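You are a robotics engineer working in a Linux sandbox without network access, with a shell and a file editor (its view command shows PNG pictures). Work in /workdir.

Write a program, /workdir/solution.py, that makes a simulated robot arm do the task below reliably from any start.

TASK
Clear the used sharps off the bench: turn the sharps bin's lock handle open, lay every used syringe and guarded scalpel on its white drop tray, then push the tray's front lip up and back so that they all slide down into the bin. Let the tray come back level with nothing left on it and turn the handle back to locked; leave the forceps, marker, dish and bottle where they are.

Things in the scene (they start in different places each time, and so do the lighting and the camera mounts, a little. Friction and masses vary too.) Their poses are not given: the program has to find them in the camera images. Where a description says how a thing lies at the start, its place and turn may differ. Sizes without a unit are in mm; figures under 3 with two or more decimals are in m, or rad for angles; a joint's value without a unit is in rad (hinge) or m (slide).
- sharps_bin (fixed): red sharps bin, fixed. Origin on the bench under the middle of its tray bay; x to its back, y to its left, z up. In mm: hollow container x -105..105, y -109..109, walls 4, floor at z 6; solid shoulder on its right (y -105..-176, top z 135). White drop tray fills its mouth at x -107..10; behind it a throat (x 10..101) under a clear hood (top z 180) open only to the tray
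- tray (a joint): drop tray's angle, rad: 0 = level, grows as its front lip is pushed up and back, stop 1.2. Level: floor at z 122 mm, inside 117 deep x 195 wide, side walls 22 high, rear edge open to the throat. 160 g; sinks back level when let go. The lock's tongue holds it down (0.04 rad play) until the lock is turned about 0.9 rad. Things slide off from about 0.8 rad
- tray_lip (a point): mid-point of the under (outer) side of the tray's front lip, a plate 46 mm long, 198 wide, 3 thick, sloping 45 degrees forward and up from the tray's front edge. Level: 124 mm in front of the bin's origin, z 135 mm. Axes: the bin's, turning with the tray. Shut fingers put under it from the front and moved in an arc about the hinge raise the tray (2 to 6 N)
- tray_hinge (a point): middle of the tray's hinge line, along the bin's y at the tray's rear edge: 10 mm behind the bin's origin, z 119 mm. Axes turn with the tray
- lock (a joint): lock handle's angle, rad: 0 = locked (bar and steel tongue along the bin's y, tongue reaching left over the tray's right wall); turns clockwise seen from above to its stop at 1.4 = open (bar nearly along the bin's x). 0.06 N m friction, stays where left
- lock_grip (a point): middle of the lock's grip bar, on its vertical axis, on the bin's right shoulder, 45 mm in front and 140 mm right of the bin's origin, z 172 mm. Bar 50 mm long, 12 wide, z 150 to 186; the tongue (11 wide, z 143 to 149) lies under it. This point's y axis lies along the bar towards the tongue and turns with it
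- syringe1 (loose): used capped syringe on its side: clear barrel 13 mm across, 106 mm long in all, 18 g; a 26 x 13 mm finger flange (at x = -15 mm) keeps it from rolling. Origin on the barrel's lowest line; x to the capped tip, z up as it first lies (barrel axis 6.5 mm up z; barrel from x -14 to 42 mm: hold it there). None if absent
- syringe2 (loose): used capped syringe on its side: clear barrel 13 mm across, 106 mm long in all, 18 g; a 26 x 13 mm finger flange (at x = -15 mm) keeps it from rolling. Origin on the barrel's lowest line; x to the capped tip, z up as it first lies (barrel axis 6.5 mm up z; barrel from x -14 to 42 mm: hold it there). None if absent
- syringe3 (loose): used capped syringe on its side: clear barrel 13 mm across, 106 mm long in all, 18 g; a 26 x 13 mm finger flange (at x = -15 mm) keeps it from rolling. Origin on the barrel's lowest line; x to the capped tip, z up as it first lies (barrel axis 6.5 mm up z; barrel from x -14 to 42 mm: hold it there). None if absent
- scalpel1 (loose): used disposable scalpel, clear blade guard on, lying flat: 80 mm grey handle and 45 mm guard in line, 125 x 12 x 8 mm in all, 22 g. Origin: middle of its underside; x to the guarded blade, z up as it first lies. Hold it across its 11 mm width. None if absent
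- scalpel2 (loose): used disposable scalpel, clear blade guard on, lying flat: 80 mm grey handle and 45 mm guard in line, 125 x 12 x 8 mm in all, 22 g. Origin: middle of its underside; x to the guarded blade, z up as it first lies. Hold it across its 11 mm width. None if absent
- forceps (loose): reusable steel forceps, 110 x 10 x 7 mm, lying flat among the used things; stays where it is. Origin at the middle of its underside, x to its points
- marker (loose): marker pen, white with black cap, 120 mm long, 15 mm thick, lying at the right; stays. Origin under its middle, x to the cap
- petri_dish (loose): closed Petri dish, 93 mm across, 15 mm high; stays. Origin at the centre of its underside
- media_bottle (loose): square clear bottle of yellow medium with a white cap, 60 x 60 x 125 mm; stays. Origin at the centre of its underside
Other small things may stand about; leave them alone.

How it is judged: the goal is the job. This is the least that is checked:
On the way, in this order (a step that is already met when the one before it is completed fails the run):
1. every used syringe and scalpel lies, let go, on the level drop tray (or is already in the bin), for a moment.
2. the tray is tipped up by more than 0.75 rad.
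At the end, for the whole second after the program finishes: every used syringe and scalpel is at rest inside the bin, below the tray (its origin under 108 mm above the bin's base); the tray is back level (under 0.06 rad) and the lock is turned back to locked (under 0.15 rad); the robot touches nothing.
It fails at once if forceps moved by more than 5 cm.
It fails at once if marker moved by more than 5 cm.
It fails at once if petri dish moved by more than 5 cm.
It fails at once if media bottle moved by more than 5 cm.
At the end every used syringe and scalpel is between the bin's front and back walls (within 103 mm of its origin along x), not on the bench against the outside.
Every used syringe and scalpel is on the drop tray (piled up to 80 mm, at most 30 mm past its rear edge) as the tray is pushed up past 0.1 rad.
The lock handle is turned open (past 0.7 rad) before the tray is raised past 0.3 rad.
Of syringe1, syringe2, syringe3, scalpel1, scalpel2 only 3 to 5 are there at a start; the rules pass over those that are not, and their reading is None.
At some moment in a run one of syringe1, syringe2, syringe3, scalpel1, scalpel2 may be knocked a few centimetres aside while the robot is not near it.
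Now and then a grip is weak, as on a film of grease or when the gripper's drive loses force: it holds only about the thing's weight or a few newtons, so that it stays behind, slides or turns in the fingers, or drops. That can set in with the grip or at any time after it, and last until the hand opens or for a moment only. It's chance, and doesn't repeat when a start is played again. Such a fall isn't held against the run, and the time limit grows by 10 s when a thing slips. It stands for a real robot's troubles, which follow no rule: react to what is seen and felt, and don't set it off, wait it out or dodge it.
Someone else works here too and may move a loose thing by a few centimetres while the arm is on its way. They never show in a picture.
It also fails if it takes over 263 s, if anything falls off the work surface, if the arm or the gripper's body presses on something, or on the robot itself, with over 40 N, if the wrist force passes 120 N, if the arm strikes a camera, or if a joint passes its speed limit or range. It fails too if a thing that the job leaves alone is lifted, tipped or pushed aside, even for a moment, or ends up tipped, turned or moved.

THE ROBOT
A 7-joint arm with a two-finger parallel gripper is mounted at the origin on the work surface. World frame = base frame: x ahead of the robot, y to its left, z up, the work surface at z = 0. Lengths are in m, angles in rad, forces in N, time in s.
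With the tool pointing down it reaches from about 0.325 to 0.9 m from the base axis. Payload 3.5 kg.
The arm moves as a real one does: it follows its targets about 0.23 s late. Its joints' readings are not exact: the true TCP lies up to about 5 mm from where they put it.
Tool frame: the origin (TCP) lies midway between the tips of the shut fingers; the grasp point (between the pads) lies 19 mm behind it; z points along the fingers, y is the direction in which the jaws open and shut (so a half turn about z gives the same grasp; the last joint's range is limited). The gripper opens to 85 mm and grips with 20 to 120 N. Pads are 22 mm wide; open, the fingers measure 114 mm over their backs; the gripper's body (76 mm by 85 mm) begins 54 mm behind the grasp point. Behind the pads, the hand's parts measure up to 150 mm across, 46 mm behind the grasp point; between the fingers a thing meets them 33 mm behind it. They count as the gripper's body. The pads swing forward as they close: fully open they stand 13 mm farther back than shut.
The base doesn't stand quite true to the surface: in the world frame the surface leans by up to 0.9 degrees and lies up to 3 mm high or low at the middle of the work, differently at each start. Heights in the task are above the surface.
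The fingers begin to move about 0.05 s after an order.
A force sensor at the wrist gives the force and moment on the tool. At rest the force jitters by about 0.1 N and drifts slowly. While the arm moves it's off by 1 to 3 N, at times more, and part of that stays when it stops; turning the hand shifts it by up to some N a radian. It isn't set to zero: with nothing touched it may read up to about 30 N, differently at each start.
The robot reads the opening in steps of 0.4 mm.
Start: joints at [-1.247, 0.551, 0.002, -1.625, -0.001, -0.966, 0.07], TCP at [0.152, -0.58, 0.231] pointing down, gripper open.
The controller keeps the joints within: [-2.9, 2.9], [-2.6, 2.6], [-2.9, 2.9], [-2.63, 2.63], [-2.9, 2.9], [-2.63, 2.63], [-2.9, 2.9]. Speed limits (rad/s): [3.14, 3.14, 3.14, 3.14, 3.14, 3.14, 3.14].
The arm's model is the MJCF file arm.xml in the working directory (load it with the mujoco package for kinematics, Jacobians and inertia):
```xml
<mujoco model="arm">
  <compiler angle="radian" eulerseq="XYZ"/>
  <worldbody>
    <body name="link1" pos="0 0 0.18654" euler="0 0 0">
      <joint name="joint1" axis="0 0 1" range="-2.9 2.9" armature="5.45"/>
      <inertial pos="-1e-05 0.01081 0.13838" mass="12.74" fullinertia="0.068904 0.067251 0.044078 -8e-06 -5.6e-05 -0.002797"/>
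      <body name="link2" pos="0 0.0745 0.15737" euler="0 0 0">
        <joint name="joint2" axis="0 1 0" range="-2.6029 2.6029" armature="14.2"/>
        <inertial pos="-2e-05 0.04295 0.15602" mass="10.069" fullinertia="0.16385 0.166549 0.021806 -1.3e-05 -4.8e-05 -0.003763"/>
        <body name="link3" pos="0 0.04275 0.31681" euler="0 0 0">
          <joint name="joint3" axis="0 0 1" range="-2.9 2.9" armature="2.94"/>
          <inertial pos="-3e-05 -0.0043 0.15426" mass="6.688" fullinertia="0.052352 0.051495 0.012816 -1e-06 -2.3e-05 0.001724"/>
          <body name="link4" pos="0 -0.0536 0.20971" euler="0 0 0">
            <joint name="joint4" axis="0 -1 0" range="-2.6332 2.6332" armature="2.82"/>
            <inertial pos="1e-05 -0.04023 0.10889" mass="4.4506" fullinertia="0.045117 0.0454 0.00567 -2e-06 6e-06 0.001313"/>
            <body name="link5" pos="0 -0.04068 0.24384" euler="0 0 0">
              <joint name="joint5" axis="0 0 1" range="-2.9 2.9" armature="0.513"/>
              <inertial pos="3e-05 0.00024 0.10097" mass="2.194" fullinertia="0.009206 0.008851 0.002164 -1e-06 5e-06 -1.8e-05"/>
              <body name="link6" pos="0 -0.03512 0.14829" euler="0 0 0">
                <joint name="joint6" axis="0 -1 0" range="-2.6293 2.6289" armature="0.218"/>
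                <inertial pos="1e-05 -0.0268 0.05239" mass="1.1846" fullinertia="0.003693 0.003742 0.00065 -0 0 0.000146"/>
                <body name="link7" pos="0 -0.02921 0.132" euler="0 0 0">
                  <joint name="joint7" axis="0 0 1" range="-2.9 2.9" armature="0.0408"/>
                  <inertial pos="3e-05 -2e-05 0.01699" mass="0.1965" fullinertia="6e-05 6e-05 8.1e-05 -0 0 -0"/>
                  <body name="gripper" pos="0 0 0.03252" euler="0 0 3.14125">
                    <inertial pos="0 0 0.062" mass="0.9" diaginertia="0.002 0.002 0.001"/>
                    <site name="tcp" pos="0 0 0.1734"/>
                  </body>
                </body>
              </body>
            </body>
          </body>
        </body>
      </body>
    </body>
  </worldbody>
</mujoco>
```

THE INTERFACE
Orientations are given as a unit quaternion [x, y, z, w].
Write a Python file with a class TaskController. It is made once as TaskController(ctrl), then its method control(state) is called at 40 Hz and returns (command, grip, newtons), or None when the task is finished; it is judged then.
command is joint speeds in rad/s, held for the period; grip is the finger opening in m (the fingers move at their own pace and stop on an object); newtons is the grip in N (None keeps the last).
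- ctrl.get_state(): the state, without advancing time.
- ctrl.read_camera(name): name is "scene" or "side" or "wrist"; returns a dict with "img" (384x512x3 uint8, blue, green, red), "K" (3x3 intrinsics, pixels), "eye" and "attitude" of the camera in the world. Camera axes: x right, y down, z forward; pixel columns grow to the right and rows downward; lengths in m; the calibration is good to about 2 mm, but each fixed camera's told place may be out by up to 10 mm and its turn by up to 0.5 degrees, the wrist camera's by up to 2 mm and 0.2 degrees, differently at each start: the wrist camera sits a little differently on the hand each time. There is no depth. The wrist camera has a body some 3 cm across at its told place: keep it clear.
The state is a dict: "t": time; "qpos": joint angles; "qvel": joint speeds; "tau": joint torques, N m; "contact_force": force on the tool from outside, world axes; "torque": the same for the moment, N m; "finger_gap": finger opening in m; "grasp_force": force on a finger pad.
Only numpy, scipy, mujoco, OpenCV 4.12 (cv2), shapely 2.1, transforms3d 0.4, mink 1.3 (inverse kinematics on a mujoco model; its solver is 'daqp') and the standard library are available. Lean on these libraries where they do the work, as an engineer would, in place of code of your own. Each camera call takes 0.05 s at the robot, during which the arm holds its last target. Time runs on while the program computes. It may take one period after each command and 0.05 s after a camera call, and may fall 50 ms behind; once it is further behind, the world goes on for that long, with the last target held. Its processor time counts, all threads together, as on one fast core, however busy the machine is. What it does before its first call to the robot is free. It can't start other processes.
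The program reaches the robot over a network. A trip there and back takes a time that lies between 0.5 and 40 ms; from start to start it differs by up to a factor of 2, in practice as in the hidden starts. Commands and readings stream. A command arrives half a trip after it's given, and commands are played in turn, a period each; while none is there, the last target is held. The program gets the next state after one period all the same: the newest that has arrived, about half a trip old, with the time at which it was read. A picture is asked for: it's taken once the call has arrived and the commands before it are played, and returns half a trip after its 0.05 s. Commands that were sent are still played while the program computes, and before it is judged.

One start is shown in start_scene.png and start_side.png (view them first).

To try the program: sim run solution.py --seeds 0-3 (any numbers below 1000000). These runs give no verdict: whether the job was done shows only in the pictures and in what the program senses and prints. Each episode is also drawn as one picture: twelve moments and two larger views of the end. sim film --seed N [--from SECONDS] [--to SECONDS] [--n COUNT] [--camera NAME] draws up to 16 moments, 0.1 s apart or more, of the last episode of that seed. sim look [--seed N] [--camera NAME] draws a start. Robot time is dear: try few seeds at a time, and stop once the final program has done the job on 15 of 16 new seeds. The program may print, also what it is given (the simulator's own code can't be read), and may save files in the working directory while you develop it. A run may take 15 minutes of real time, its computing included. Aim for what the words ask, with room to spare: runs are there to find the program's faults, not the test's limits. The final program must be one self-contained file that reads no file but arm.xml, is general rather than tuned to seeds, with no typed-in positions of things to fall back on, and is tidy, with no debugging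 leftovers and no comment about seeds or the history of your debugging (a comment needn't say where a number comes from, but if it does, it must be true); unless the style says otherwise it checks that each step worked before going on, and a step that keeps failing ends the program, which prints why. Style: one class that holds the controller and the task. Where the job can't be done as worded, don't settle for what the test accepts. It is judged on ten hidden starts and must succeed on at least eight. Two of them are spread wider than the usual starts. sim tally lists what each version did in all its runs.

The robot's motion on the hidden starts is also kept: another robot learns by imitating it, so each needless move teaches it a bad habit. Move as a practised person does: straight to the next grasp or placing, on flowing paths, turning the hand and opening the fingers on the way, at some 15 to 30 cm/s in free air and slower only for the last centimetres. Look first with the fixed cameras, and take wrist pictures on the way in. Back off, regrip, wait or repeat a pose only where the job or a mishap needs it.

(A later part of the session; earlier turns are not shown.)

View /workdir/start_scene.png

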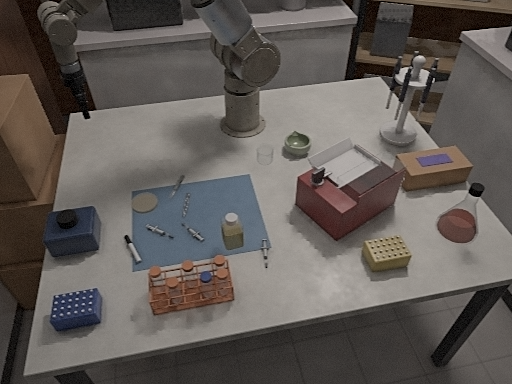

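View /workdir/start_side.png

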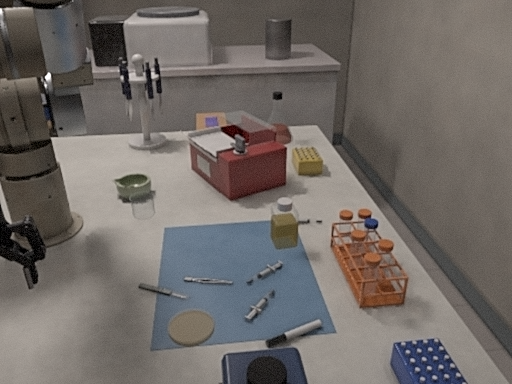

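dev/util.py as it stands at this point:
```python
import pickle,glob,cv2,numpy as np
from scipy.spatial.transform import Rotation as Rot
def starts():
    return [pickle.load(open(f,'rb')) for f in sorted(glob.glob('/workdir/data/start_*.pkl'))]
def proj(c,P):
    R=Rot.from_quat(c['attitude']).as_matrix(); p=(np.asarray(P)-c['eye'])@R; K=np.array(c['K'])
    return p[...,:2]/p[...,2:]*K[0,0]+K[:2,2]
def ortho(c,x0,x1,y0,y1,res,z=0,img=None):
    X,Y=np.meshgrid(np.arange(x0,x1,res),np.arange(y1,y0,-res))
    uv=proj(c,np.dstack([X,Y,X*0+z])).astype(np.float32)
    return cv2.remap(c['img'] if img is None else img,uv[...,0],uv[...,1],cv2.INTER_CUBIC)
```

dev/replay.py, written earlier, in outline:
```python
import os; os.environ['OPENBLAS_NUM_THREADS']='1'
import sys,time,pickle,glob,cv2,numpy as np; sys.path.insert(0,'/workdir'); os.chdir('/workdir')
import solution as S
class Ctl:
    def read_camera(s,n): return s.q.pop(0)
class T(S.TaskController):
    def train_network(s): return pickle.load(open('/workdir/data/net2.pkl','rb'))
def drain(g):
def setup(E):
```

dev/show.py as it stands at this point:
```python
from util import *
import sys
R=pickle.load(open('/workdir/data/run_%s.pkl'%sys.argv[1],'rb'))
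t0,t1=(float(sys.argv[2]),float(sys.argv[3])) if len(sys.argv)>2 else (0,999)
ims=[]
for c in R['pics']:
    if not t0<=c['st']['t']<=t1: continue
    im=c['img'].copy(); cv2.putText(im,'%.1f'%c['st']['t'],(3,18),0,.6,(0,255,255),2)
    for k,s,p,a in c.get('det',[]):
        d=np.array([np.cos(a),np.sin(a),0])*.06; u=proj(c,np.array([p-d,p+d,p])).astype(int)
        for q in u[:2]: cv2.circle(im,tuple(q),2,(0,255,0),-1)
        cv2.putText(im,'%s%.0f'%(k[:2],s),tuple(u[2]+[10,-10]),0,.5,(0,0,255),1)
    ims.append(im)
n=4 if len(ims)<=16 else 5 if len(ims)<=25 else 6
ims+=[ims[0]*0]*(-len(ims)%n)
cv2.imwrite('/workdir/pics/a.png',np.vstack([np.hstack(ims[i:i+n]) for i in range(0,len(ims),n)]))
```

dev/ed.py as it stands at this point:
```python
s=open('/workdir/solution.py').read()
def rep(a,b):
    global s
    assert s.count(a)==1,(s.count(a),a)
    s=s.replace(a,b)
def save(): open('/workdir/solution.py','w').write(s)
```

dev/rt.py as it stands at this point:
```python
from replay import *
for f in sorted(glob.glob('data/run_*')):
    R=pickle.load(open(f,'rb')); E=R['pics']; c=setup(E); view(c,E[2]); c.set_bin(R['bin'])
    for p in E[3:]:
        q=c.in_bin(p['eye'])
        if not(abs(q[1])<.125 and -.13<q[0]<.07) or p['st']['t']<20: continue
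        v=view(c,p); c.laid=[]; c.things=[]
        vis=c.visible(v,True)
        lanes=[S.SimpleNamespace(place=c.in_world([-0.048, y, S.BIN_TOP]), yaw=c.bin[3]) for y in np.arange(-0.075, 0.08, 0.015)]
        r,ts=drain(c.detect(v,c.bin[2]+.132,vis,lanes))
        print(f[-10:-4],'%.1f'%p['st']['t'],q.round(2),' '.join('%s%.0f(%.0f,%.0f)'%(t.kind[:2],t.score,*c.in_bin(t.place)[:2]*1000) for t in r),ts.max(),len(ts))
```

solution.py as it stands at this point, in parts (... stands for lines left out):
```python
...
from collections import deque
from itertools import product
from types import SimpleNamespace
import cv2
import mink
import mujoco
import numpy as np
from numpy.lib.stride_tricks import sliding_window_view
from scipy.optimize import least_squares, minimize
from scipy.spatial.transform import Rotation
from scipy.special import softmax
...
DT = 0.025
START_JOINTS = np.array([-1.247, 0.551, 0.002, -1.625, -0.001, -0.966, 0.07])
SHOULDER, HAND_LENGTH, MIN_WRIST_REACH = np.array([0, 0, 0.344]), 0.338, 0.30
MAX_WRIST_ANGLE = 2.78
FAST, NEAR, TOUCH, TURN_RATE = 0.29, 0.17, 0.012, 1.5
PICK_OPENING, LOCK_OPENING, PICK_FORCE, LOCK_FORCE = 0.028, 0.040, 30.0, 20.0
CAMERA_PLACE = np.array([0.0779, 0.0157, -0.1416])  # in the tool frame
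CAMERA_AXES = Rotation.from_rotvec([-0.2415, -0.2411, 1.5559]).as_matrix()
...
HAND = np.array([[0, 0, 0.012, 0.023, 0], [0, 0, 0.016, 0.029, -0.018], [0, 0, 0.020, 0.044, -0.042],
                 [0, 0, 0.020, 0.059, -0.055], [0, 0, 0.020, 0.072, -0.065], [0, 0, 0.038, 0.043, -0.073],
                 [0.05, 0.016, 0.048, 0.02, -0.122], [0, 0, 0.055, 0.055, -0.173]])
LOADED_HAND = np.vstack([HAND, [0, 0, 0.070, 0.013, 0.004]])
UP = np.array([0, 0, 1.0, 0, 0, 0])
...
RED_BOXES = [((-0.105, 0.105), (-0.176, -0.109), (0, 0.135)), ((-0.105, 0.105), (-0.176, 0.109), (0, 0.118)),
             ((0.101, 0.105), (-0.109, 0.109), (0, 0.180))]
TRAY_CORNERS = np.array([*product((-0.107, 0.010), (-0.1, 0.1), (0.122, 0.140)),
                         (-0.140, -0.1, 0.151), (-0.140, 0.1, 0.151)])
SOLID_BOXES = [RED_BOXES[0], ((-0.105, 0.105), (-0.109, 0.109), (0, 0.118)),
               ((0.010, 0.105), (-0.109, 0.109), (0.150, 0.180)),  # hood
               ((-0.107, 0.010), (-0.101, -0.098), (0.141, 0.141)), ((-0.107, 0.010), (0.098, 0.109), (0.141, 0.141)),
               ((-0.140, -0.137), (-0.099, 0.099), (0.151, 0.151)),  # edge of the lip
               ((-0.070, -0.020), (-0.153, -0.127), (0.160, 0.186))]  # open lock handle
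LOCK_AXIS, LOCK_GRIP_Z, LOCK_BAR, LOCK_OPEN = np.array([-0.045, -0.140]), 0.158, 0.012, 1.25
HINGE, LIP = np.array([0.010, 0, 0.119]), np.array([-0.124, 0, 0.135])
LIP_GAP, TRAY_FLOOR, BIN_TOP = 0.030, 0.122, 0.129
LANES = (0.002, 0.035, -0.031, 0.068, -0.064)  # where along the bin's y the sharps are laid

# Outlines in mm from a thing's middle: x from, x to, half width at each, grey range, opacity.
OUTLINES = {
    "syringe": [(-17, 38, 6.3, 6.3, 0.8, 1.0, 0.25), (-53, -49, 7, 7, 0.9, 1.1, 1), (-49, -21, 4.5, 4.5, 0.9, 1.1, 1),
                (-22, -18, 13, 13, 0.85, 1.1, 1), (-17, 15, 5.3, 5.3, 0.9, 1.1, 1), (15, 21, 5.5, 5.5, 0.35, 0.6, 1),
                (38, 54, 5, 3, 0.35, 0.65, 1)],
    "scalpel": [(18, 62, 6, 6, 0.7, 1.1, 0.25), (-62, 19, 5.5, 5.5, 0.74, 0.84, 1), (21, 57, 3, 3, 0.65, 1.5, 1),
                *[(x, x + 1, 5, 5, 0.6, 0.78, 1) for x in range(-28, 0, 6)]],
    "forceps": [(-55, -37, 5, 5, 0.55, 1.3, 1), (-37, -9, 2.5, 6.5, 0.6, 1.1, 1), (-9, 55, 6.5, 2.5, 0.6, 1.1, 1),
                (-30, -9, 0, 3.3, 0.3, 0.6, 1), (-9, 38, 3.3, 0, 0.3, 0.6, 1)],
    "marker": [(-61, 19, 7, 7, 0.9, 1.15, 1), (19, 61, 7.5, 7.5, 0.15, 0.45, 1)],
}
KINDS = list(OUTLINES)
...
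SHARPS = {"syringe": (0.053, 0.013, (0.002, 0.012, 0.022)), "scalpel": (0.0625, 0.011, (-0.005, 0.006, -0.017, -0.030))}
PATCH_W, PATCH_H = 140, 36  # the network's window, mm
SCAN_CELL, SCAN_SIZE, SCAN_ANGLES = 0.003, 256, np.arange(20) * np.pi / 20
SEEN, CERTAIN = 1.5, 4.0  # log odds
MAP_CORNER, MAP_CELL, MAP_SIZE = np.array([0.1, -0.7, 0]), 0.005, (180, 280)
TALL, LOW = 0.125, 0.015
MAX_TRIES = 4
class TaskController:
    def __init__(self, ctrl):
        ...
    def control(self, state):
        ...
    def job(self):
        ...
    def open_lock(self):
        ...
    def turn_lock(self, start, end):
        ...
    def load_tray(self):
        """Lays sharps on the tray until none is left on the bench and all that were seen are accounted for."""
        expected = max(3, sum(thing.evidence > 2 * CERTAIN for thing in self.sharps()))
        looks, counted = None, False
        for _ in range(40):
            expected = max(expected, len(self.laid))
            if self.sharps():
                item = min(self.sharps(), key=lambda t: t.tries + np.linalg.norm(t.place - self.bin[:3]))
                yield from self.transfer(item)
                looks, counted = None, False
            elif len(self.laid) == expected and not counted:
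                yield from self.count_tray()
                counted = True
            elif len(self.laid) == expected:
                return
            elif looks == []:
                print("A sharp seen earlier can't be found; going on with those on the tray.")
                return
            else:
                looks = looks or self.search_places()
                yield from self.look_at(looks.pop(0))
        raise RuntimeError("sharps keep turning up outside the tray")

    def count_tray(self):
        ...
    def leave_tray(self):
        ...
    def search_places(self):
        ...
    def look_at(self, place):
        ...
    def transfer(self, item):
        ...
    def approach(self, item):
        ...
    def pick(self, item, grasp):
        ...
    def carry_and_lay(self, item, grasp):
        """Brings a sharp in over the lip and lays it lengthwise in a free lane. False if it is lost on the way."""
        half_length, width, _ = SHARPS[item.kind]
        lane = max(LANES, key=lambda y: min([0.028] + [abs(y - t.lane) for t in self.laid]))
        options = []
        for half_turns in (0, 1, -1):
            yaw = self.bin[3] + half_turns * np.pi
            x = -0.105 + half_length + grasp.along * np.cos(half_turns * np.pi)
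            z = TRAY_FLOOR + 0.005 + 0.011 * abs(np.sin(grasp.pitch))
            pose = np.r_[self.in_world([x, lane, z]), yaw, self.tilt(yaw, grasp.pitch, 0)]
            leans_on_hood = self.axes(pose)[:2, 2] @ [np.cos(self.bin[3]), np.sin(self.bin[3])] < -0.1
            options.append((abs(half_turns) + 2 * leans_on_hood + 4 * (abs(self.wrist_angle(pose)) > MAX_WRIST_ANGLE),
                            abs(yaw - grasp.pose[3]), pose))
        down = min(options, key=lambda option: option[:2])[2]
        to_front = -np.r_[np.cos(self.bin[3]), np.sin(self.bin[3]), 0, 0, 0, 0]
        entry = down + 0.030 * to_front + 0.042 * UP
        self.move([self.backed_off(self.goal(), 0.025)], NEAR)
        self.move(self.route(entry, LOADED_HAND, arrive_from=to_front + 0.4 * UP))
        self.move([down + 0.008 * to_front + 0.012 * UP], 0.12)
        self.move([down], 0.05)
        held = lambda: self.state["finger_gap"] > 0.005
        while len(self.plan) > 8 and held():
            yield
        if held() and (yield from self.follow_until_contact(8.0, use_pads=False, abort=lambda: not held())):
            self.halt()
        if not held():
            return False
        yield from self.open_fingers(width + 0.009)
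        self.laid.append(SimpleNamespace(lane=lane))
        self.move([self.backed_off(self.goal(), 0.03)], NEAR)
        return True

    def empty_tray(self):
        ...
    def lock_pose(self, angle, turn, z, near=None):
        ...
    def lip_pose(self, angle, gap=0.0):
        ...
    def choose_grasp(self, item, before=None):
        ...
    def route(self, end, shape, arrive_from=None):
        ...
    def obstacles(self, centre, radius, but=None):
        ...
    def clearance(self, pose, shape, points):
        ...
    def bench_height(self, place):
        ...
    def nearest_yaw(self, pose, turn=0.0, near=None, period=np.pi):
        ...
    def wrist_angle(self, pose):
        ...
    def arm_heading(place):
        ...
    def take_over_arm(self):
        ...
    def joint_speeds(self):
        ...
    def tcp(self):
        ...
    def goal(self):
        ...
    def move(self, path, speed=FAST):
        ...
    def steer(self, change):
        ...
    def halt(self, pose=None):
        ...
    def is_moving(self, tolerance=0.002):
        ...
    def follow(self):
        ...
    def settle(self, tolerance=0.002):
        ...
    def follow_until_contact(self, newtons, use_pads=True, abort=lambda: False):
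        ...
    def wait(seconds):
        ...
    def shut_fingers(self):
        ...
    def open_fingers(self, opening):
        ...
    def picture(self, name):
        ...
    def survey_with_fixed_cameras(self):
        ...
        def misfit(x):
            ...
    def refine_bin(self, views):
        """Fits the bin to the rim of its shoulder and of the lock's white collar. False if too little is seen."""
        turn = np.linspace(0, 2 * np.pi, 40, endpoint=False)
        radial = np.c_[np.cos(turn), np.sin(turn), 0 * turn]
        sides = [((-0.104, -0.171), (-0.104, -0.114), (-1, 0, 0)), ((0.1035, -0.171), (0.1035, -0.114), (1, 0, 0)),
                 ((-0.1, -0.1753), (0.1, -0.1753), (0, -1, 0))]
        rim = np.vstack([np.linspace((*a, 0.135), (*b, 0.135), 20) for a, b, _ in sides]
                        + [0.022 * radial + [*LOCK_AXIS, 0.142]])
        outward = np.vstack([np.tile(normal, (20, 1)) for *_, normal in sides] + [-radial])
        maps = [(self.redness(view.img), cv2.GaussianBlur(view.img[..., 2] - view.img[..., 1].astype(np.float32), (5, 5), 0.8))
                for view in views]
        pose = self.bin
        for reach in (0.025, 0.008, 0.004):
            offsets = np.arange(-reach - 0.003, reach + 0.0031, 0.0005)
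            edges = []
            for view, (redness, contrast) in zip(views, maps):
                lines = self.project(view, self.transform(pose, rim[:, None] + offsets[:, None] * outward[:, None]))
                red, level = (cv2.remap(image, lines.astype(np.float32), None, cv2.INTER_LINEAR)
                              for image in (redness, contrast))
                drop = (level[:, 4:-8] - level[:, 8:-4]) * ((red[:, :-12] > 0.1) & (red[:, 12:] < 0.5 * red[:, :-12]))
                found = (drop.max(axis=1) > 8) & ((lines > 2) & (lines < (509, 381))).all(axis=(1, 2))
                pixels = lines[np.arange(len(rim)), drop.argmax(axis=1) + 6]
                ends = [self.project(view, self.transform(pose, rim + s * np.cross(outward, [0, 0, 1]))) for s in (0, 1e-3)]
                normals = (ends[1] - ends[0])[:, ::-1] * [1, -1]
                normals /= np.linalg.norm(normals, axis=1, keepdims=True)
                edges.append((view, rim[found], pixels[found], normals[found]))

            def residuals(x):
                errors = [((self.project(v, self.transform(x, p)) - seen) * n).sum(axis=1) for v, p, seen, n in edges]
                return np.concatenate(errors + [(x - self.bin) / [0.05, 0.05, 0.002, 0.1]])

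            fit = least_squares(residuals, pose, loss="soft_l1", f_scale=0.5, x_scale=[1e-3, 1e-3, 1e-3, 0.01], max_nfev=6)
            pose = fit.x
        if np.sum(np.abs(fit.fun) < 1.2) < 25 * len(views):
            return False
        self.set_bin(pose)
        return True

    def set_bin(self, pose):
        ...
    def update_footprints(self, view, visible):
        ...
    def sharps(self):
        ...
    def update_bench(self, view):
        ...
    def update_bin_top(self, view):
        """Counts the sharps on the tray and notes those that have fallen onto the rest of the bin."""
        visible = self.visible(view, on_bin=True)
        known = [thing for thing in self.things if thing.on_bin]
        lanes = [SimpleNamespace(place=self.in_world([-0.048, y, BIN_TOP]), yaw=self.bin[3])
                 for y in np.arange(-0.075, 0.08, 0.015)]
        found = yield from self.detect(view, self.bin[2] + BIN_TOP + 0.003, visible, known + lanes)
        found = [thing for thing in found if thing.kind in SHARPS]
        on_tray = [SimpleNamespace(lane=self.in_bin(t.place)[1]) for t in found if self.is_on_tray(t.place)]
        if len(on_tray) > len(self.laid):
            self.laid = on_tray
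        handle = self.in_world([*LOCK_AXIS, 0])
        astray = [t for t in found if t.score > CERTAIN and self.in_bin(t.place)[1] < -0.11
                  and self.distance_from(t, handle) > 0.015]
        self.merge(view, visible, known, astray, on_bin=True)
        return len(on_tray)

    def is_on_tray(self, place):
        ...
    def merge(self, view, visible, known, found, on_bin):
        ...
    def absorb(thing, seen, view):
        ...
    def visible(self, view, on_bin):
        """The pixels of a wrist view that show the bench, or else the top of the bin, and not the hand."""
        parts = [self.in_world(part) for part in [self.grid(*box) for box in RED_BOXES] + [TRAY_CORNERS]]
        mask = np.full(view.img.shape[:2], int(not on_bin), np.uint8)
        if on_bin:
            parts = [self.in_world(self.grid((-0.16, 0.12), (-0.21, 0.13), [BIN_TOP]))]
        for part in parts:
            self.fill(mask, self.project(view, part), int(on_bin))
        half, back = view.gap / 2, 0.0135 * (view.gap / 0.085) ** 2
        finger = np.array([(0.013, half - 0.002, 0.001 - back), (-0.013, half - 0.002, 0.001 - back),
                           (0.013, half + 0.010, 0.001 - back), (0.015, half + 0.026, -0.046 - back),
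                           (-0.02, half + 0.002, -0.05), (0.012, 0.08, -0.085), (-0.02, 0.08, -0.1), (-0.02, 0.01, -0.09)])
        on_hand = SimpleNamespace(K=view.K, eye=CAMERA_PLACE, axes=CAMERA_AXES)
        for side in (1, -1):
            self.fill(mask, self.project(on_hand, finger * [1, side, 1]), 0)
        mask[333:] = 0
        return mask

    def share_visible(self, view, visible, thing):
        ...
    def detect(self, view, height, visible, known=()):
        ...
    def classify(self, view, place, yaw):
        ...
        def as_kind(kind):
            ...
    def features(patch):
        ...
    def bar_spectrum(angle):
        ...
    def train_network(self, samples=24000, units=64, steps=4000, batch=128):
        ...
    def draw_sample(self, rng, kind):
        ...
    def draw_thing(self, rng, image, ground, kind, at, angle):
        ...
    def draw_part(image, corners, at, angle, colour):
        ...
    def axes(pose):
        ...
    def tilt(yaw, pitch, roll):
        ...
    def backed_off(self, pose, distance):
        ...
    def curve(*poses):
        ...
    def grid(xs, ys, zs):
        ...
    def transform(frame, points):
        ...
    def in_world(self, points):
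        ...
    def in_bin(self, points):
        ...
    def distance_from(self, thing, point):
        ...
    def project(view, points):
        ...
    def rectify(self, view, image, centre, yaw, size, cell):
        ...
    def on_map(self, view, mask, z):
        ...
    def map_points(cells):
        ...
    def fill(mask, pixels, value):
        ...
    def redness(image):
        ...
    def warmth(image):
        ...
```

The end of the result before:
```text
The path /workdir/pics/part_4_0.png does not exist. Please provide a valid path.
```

```bash
cd /workdir/dev; cat > kn.py <<'E'
from util import *
import sys
for key in sys.argv[1:]:
    R=pickle.load(open('/workdir/data/run_%s.pkl'%key,'rb')); T=[]
    for c in R['pics']:
        for k,s,p,a in c.get('det',[]):
            if k[0]!='s' or s<4 or p[2]>.05: continue
            m=[t for t in T if t[0]==k and np.linalg.norm(t[1]-p)<.085]
            if m:
                t=min(m,key=lambda t:np.linalg.norm(t[1]-p)); d=np.linalg.norm(t[1]-p)
                if d>.009: print(key,k,'%.1f-%.1f'%(t[3],c['st']['t']),'%.0f mm'%(d*1000),'%.2f'%(a-t[2]))
                t[1:]=p,a,c['st']['t']
            else: T.append([k,p,a,c['st']['t']])
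E
python kn.py 1.4842 1.4717 1.4829 1.4548 1.5099 1.4846 1.4828 1.4568; cd ..; sim film --seed 11 --from 23.0 --to 24.1 --n 12 --camera side
```

```text
1.4842 syringe 30.2-38.9 19 mm -0.00
1.4717 syringe 3.6-8.2 24 mm -0.01
1.4717 scalpel 23.3-38.6 35 mm 2.81
1.4829 syringe 2.7-29.7 66 mm -0.28
1.4548 syringe 15.0-29.5 56 mm 0.10
1.5099 syringe 7.6-8.0 18 mm -0.00
1.5099 scalpel 8.7-16.6 74 mm 0.00
1.4846 syringe 15.4-15.9 21 mm -0.02
1.4846 scalpel 37.7-38.7 69 mm -0.02
1.4828 syringe 2.7-22.9 47 mm 0.08
picture: /workdir/pics/part_2_11.png
```

View /workdir/pics/part_2_11.png

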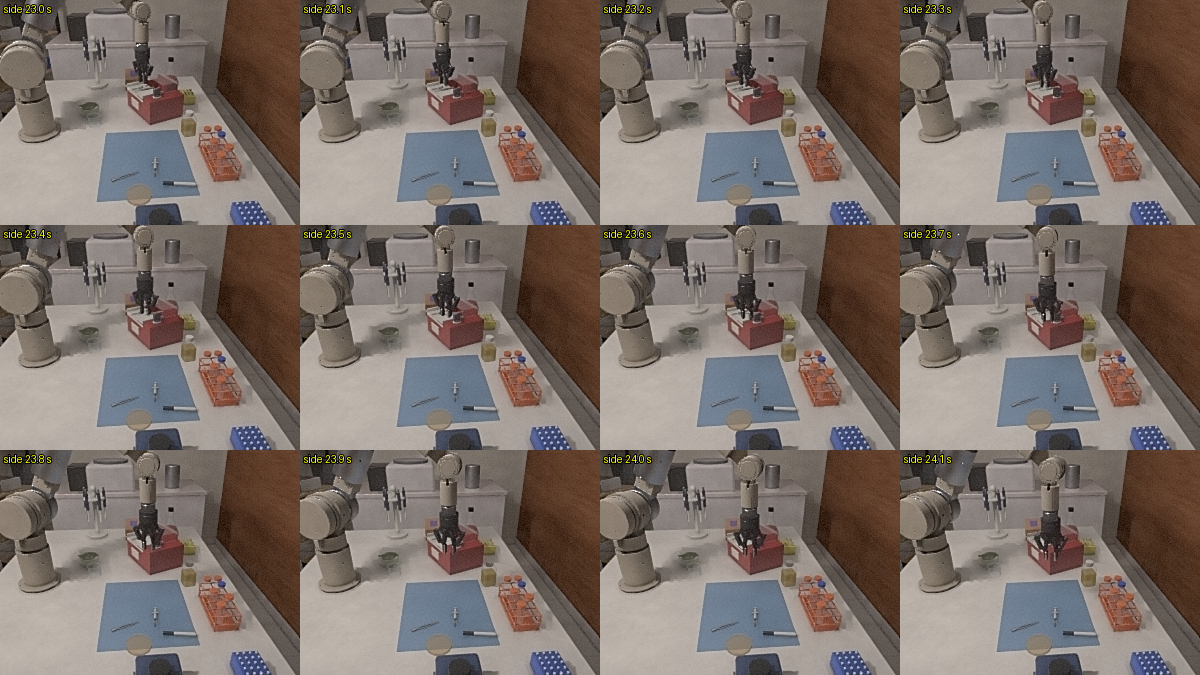

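```bash
cd /workdir/dev; cat > mc.py <<'E'
from replay import *
import copy,collections
from scipy.spatial import cKDTree
rng=np.random.default_rng(0); N=0; C=collections.Counter(); ex=[]
for f in sorted(glob.glob('data/sv_*')):
    E=pickle.load(open(f,'rb'))['pics']; c=setup(E); V=[view(c,p) for p in E[4:-2]]
    for v in V: drain(c.update_bench(v))
    c.refine_bin(V[-2:]); c.halt(np.r_[c.in_world([-.05,0,.16]),c.bin[3],0,0])
    for it in c.sharps():
        p0=it.place.copy(); tall,low=c.obstacles(p0,.3,but=it); tall=tall[tall[:,2]<.04]; T=cKDTree(np.vstack([tall,low])[:,:2])
        ax=np.linspace(-.055,.055,23)[:,None]*[np.cos(it.yaw),np.sin(it.yaw)]
        for k in range(25):
            a=rng.uniform(0,7); d=rng.uniform(.035,.075); u=np.array([np.cos(a),np.sin(a),0]); hit=False
            for s in np.arange(0,d,.002):
                if T.query(ax+(p0+s*u)[:2])[0].min()<.008: hit=True; break
            it.place=p0+s*u; g=c.choose_grasp(it); N+=1
            lowc=c.clearance(g.pose,S.HAND,c.obstacles(it.place,.17,but=it)[1])
            C['hit']+=hit; C['blocked']+=g.clearance<-.004; C['tight']+=-.004<=g.clearance<.005; C['roll']+=abs(g.roll)>.2; C['pitch']+=g.pitch!=0; C['low<0']+=lowc<0
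            if g.clearance<0: ex.append((it.kind,c.in_bin(it.place)[:2].round(3),it.place[:2].round(2),round(g.clearance,3),g.pitch,g.roll))
        it.place=p0
print(N,{k:round(v/N,3) for k,v in C.items()})
for e in ex[::3]: print(e)
E
python mc.py; python show.py 1.4828 2.5 7.3
```

View /workdir/pics/a.png

```text
1725 {'hit': 0.179, 'blocked': np.float64(0.001), 'tight': np.float64(0.005), 'roll': 0.024, 'pitch': 0.078, 'low<0': np.float64(0.035)}
('scalpel', array([ 0.026, -0.331]), array([ 0.7 , -0.11]), np.float64(-0.001), -0.55, 0)
('syringe', array([ 0.104, -0.406]), array([ 0.73, -0.06]), np.float64(-0.005), -0.55, 0)
```

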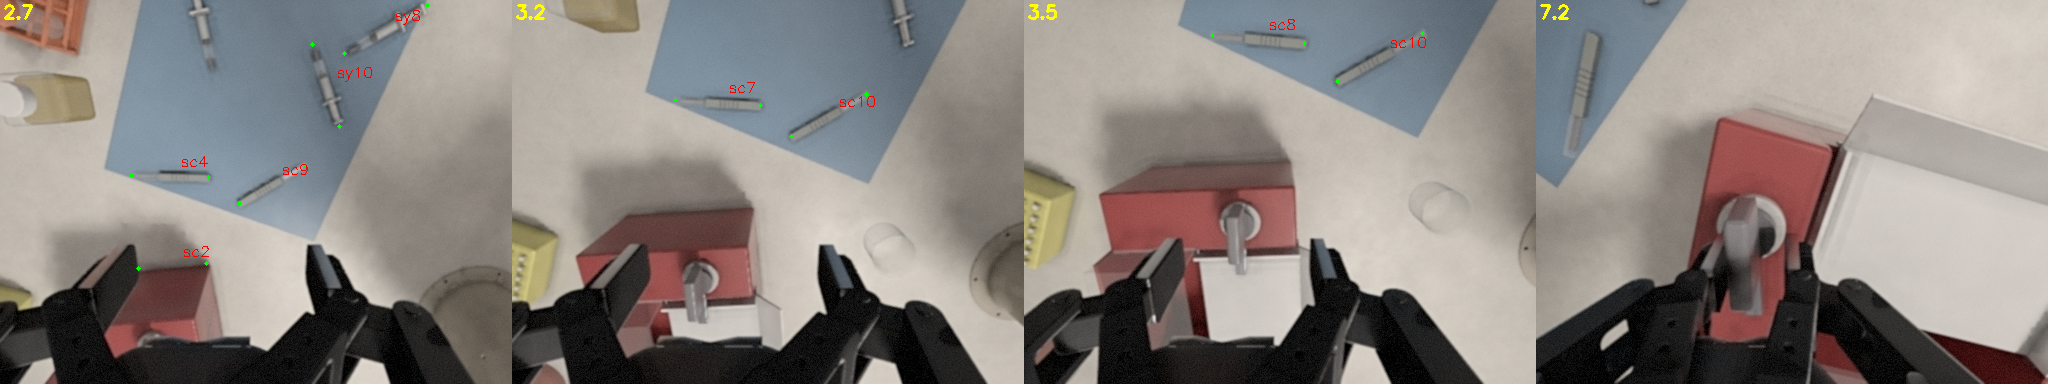

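```bash
cd /workdir/dev; cat > bf.py <<'E'
from replay import *
for f in sorted(glob.glob('data/run_*')):
    R=pickle.load(open(f,'rb')); E=R['pics']; c=setup(E); b0=c.bin; V=[view(c,p) for p in E[2:9]]
    c.refine_bin(V[-3:-1]); b1=c.bin; c.refine_bin(V[-3:]); b2=c.bin
    W=[view(c,p) for p in E[9:] if abs(c.in_bin(p['eye'])[1])<.125 and -.13<c.in_bin(p['eye'])[0]<.07]
    c.refine_bin([W[-1]]+V[-2:]); b3=c.bin
    # tray rear edge direction and place in the last view
    im=c.rectify(W[-1],c.redness(W[-1].img),np.r_[c.transform(b2,[.01,0,.122])],b2[3],(40,161),.001)
    g=np.diff(cv2.GaussianBlur(im,(0,0),1),axis=1).argmax(1)-19; q=np.polyfit(np.arange(161)-80,g,1)
    print(f[-10:-4],'coarse %.3f'%b0[3],b1,b2,'with last',(b3-b2).round(3),'edge',q.round(3))
E
python bf.py; python - <<'E'
from ed import *
rep('''        sides = [((-0.104, -0.171), (-0.104, -0.114), (-1, 0, 0)), ((0.1035, -0.171), (0.1035, -0.114), (1, 0, 0)),
                 ((-0.1, -0.1753), (0.1, -0.1753), (0, -1, 0))]
        rim = np.vstack([np.linspace((*a, 0.135), (*b, 0.135), 20) for a, b, _ in sides]
                        + [0.022 * radial + [*LOCK_AXIS, 0.142]])
        outward = np.vstack([np.tile(normal, (20, 1)) for *_, normal in sides] + [-radial])
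''','''        rim = np.vstack([np.linspace(a, b, 20) for a, b, _ in RED_EDGES] + [0.022 * radial + [*LOCK_AXIS, 0.142]])
        outward = np.vstack([np.tile(normal, (20, 1)) for *_, normal in RED_EDGES] + [-radial])
''')
rep('''LOCK_AXIS, LOCK_GRIP_Z''','''# Where the red ends, as seen from above: from, to, and the direction out of the red.
RED_EDGES = [((-0.104, -0.171, 0.135), (-0.104, -0.114, 0.135), (-1, 0, 0)),
             ((0.1035, -0.171, 0.135), (0.1035, -0.114, 0.135), (1, 0, 0)),
             ((-0.1, -0.1753, 0.135), (0.1, -0.1753, 0.135), (0, -1, 0)),
             ((0.010, -0.08, 0.122), (0.010, 0.08, 0.122), (-1, 0, 0))]
LOCK_AXIS, LOCK_GRIP_Z''')
rep('''Fits the bin to the rim of its shoulder and of the lock's white collar.''','''Fits the bin to its red edges and the lock's white collar.''')
rep('''        maps = [(self.redness(view.img), cv2.GaussianBlur(view.img[..., 2] - view.img[..., 1].astype(np.float32), (5, 5), 0.8))
                for view in views]
''','''        maps = [(self.redness(view.img), cv2.GaussianBlur(view.img[..., 2] - view.img[..., 1].astype(np.float32), (5, 5), 0.8),
                 self.past_hand(view)) for view in views]
''')
rep('''            for view, (redness, contrast) in zip(views, maps):''','''            for view, images in zip(views, maps):''')
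rep('''                red, level = (cv2.remap(image, lines.astype(np.float32), None, cv2.INTER_LINEAR)
                              for image in (redness, contrast))
                drop = (level[:, 4:-8] - level[:, 8:-4]) * ((red[:, :-12] > 0.1) & (red[:, 12:] < 0.5 * red[:, :-12]))
                found = (drop.max(axis=1) > 8) & ((lines > 2) & (lines < (509, 381))).all(axis=(1, 2))
''','''                red, level, clear = (cv2.remap(image, lines.astype(np.float32), None, cv2.INTER_LINEAR) for image in images)
                drop = (level[:, 4:-8] - level[:, 8:-4]) * clear[:, :-12] * clear[:, 12:]
                drop *= (red[:, :-12] > 0.08) & (red[:, 12:] < 0.7 * red[:, :-12])
                found = drop.max(axis=1) > 6
''')
rep('''        half, back = view.gap / 2''','''        return mask & self.past_hand(view)

    def past_hand(self, view):
        """The pixels of a wrist view that the hand doesn't cover."""
        mask = np.ones(view.img.shape[:2], np.uint8)
        half, back = view.gap / 2''')
rep("x = -0.105 + half_length","x = -0.111 + half_length")
rep("z = TRAY_FLOOR + 0.005 +","z = TRAY_FLOOR + 0.0065 +")
rep("entry = down + 0.030 * to_front + 0.042 * UP","entry = down + 0.024 * to_front + 0.040 * UP")
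rep("self.move([down + 0.008 * to_front + 0.012 * UP], 0.12)","self.move([down + 0.005 * to_front + 0.012 * UP], 0.12)")
rep('''                item = min(self.sharps(), key=lambda t: t.tries + np.linalg.norm(t.place - self.bin[:3]))
''','''                # Scalpels go last: being longer, they lie nearer to the tray's open edge.
                item = min(self.sharps(), key=lambda t: (t.tries, SHARPS[t.kind][0], np.linalg.norm(t.place - self.bin[:3])))
''')
rep("self.in_world([-0.048, y, BIN_TOP])","self.in_world([-0.053, y, BIN_TOP])")
save()
E
python bf.py
cat > touch.py <<'E'
from replay import *
from types import SimpleNamespace as NS
import collections
def trial(f):
    rng=np.random.default_rng(1); out=[]; ims=[]
    R=pickle.load(open(f,'rb')); E=R['pics']; c=setup(E); view(c,E[2]); c.set_bin(R['bin'])
    for p in E[9:]:
        D=[d for d in p.get('det',[]) if d[1]>7 and d[2][2]<.05]
        src=[d for d in D if d[0][0]=='s']
        if len(D)<2 or not src: continue
        v=view(c,p); vis=c.visible(v,False); img0=v.img
        for k in range(3):
            A=src[rng.integers(len(src))]; B=[d for d in D if d is not A]; B=B[rng.integers(len(B))]
            size=(150,44); pa=c.rectify(v,img0,A[2],A[3],size,.001).astype(np.float32)
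            bg=np.median(np.r_[pa[:4].reshape(-1,3),pa[-4:].reshape(-1,3)],0)
            if abs(np.r_[pa[:3],pa[-3:]]-bg).mean()>7: continue
            m=np.zeros((88,300,3),np.uint8)
            for x0,x1,w0,w1,_,_,o in S.OUTLINES[A[0]]:
                if o==1: cv2.fillConvexPoly(m,(np.array([(x0,-w0),(x1,-w1),(x1,w1),(x0,w0)])*2+[150,44]).astype(np.int32),(255,)*3)
            al=cv2.resize(m,size,interpolation=cv2.INTER_AREA)/np.float32(255)
            mode=('beside','tee','cross')[k]; s=rng.choice([-1,1])
            if mode=='beside': yaw=B[3]+rng.normal(0,.08)+np.pi*rng.integers(2); off=[rng.uniform(-.04,.04),s*rng.uniform(.014,.024),0]
            else:
                a=rng.uniform(.35,2.8); yaw=B[3]+a+np.pi*rng.integers(2); L=.062+.008/np.sin(a) if mode=='tee' else rng.uniform(0,.045)
                off=[rng.uniform(-.04,.04)+s*L*np.cos(a),s*L*np.sin(a),0]
            P=c.transform([*B[2],B[3]],off); me=NS(place=P,yaw=yaw)
            if c.share_visible(v,vis,me)<1: continue
            o,r,d=c.transform([*P,yaw],.001*(np.array([(0,0,0),(1,0,0),(0,1,0)])-[74.5,21.5,0])); H=v.K@v.axes.T@np.c_[r-o,d-o,o-v.eye]
            W=lambda x,b=0:cv2.warpPerspective(x,H,(512,384),borderValue=(b,)*3)
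            fade=np.zeros((44,150,1),np.float32); fade[5:-5,5:-5]=1; fade=cv2.GaussianBlur(fade,(0,0),2)[...,None]
            v.img=np.clip(img0*W((1+(pa/bg-1)*fade).astype(np.float32),1)*(1-W(al))+W(pa*al),0,255).astype(np.uint8)
            F,_=drain(c.detect(v,A[2][2],vis,[NS(place=d[2],yaw=d[3]) for d in D]))
            def sc(k,P,yaw): return max([t.score for t in F if t.kind==k and np.linalg.norm(t.place-P)<.012 and abs(np.sin(t.yaw-yaw))<.15]+[0])
            bad=[t for t in F if t.kind[0]=='s' and t.score>3 and not any(np.linalg.norm(t.place-q)<.012 and kk==t.kind for kk,q in [(A[0],P)]+[(d[0],d[2]) for d in p['det']])]
            out.append((mode,sc(A[0],P,yaw),sc(B[0],B[2],B[3]),len(bad))); v.img=img0
    return out
if __name__=='__main__':
    from multiprocessing import Pool
    O=sum(Pool(4).map(trial,sorted(glob.glob('data/run_*'))[:14]),[])
    for m in ('beside','tee','cross'):
        a=np.array([o[1:] for o in O if o[0]==m]); print(m,len(a),'moved >1.5 %.2f >4 %.2f | other >1.5 %.2f | false %.2f'%((a[:,0]>1.5).mean(),(a[:,0]>4).mean(),(a[:,1]>1.5).mean(),a[:,2].mean()))
E
python touch.py
```

```text
1.4548 coarse 0.487 [0.5329 0.1869 0.0005 0.4942] [0.5328 0.1867 0.0006 0.4951] with last [-0.     0.    -0.001  0.004] edge [0.008 2.907]
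1.4568 coarse 0.399 [ 0.5647  0.2215 -0.0088  0.4193] [ 0.5645  0.2196 -0.006   0.4268] with last [ 0.003 -0.001  0.002 -0.016] edge [-0.009  5.497]
1.4692 coarse 0.358 [0.5469 0.183  0.0018 0.4127] [0.5476 0.1829 0.0005 0.4156] with last [ 0.    -0.     0.001 -0.001] edge [0.012 2.851]
1.4717 coarse 0.617 [ 0.5227  0.2987 -0.0027  0.6148] [ 0.5204  0.2979 -0.003   0.6321] with last [-0.     0.    -0.001  0.006] edge [-0.006  2.876]
1.4775 coarse 0.502 [ 0.5308  0.2897 -0.0024  0.5273] [ 0.532   0.2918 -0.0028  0.513 ] with last [ 0.     0.    -0.002  0.002] edge [0.015 6.913]
1.4828 coarse 0.440 [ 0.4903  0.2772 -0.0026  0.4235] [ 0.4871  0.2689 -0.0011  0.4705] with last [-0.001  0.    -0.001  0.005] edge [-0.005  3.062]
1.4829 coarse 0.547 [ 0.5745  0.2434 -0.0013  0.5491] [ 0.5746  0.2434 -0.0013  0.551 ] with last [ 0.    -0.     0.     0.003] edge [-0.007  5.112]
1.4842 coarse 0.408 [ 0.4698  0.3012 -0.0033  0.4386] [ 0.4703  0.3001 -0.0015  0.4423] with last [ 0.001 -0.001  0.002 -0.002] edge [-0.017  4.609]
1.4846 coarse 0.705 [ 0.5224  0.2557 -0.0078  0.7176] [ 0.5229  0.2552 -0.0081  0.7211] with last [ 0.002  0.     0.001 -0.007] edge [-0.006  6.528]
1.4862 coarse 0.791 [ 0.481   0.3208 -0.0055  0.7814] [ 0.4809  0.3185 -0.004   0.7917] with last [-0.001 -0.    -0.     0.004] edge [0.017 3.   ]
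1.4940 coarse 0.404 [ 0.468   0.2678 -0.0035  0.4341] [ 0.4677  0.2674 -0.0029  0.4378] with last [-0.    -0.    -0.001  0.005] edge [-0.006  4.714]
1.5099 coarse 0.734 [ 0.5725  0.2005 -0.0053  0.7215] [ 0.5724  0.1989 -0.0037  0.7246] with last [-0.    -0.    -0.     0.003] edge [0.024 3.534]
1.4548 coarse 0.487 [0.5344 0.1876 0.0005 0.4829] [0.5339 0.187  0.0009 0.4875] with last [ 0.     0.001 -0.001 -0.   ] edge [-0.005  1.789]
1.4568 coarse 0.399 [ 0.5667  0.2222 -0.0087  0.4054] [ 0.5661  0.2199 -0.0047  0.416 ] with last [ 0.001 -0.001  0.002 -0.   ] edge [-0.02   3.671]
1.4692 coarse 0.358 [ 0.5495  0.1848 -0.0013  0.4001] [0.5495 0.1831 0.0013 0.4022] with last [-0.    -0.     0.001  0.004] edge [0.002 0.913]
1.4717 coarse 0.617 [ 0.5228  0.2984 -0.0023  0.6138] [ 0.5209  0.298  -0.0027  0.6287] with last [ 0.     0.    -0.001 -0.   ] edge [-0.006  2.261]
1.4775 coarse 0.502 [ 0.5324  0.2906 -0.0019  0.5141] [ 0.5331  0.2919 -0.0028  0.5063] with last [ 0.002  0.001 -0.001 -0.012] edge [0.008 5.95 ]
1.4828 coarse 0.440 [ 0.4896  0.2714 -0.0026  0.4483] [0.4887 0.2691 0.0004 0.4586] with last [-0.001  0.001 -0.002  0.004] edge [-0.021  1.174]
1.4829 coarse 0.547 [ 0.5752  0.2435 -0.0009  0.5442] [ 0.575   0.2435 -0.0009  0.5486] with last [ 0.001  0.     0.    -0.004] edge [-0.014  4.665]
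1.4842 coarse 0.408 [ 0.4717  0.3013 -0.0023  0.4262] [ 0.4717  0.3004 -0.0007  0.4325] with last [ 0.    -0.001  0.001  0.003] edge [-0.027  3.205]
1.4846 coarse 0.705 [ 0.5231  0.2561 -0.0078  0.7128] [ 0.5234  0.2557 -0.0074  0.7159] with last [ 0.002  0.     0.001 -0.011] edge [-0.012  5.739]
1.4862 coarse 0.791 [ 0.481   0.3213 -0.0055  0.7798] [ 0.4809  0.3187 -0.0028  0.7893] with last [-0.     0.001 -0.001 -0.003] edge [0.015 2.553]
1.4940 coarse 0.404 [ 0.4694  0.2682 -0.0031  0.4251] [ 0.4688  0.2676 -0.0021  0.4295] with last [ 0.001  0.    -0.002 -0.004] edge [-0.014  3.379]
1.5099 coarse 0.734 [ 0.5736  0.2014 -0.0055  0.7124] [ 0.5737  0.1996 -0.0031  0.7148] with last [ 0.  0. -0. -0.] edge [0.011 1.901]
beside 43 moved >1.5 0.60 >4 0.60 | other >1.5 1.00 | false 0.00
tee 39 moved >1.5 0.92 >4 0.92 | other >1.5 1.00 | false 0.03
cross 43 moved >1.5 0.74 >4 0.70 | other >1.5 1.00 | false 0.02
```

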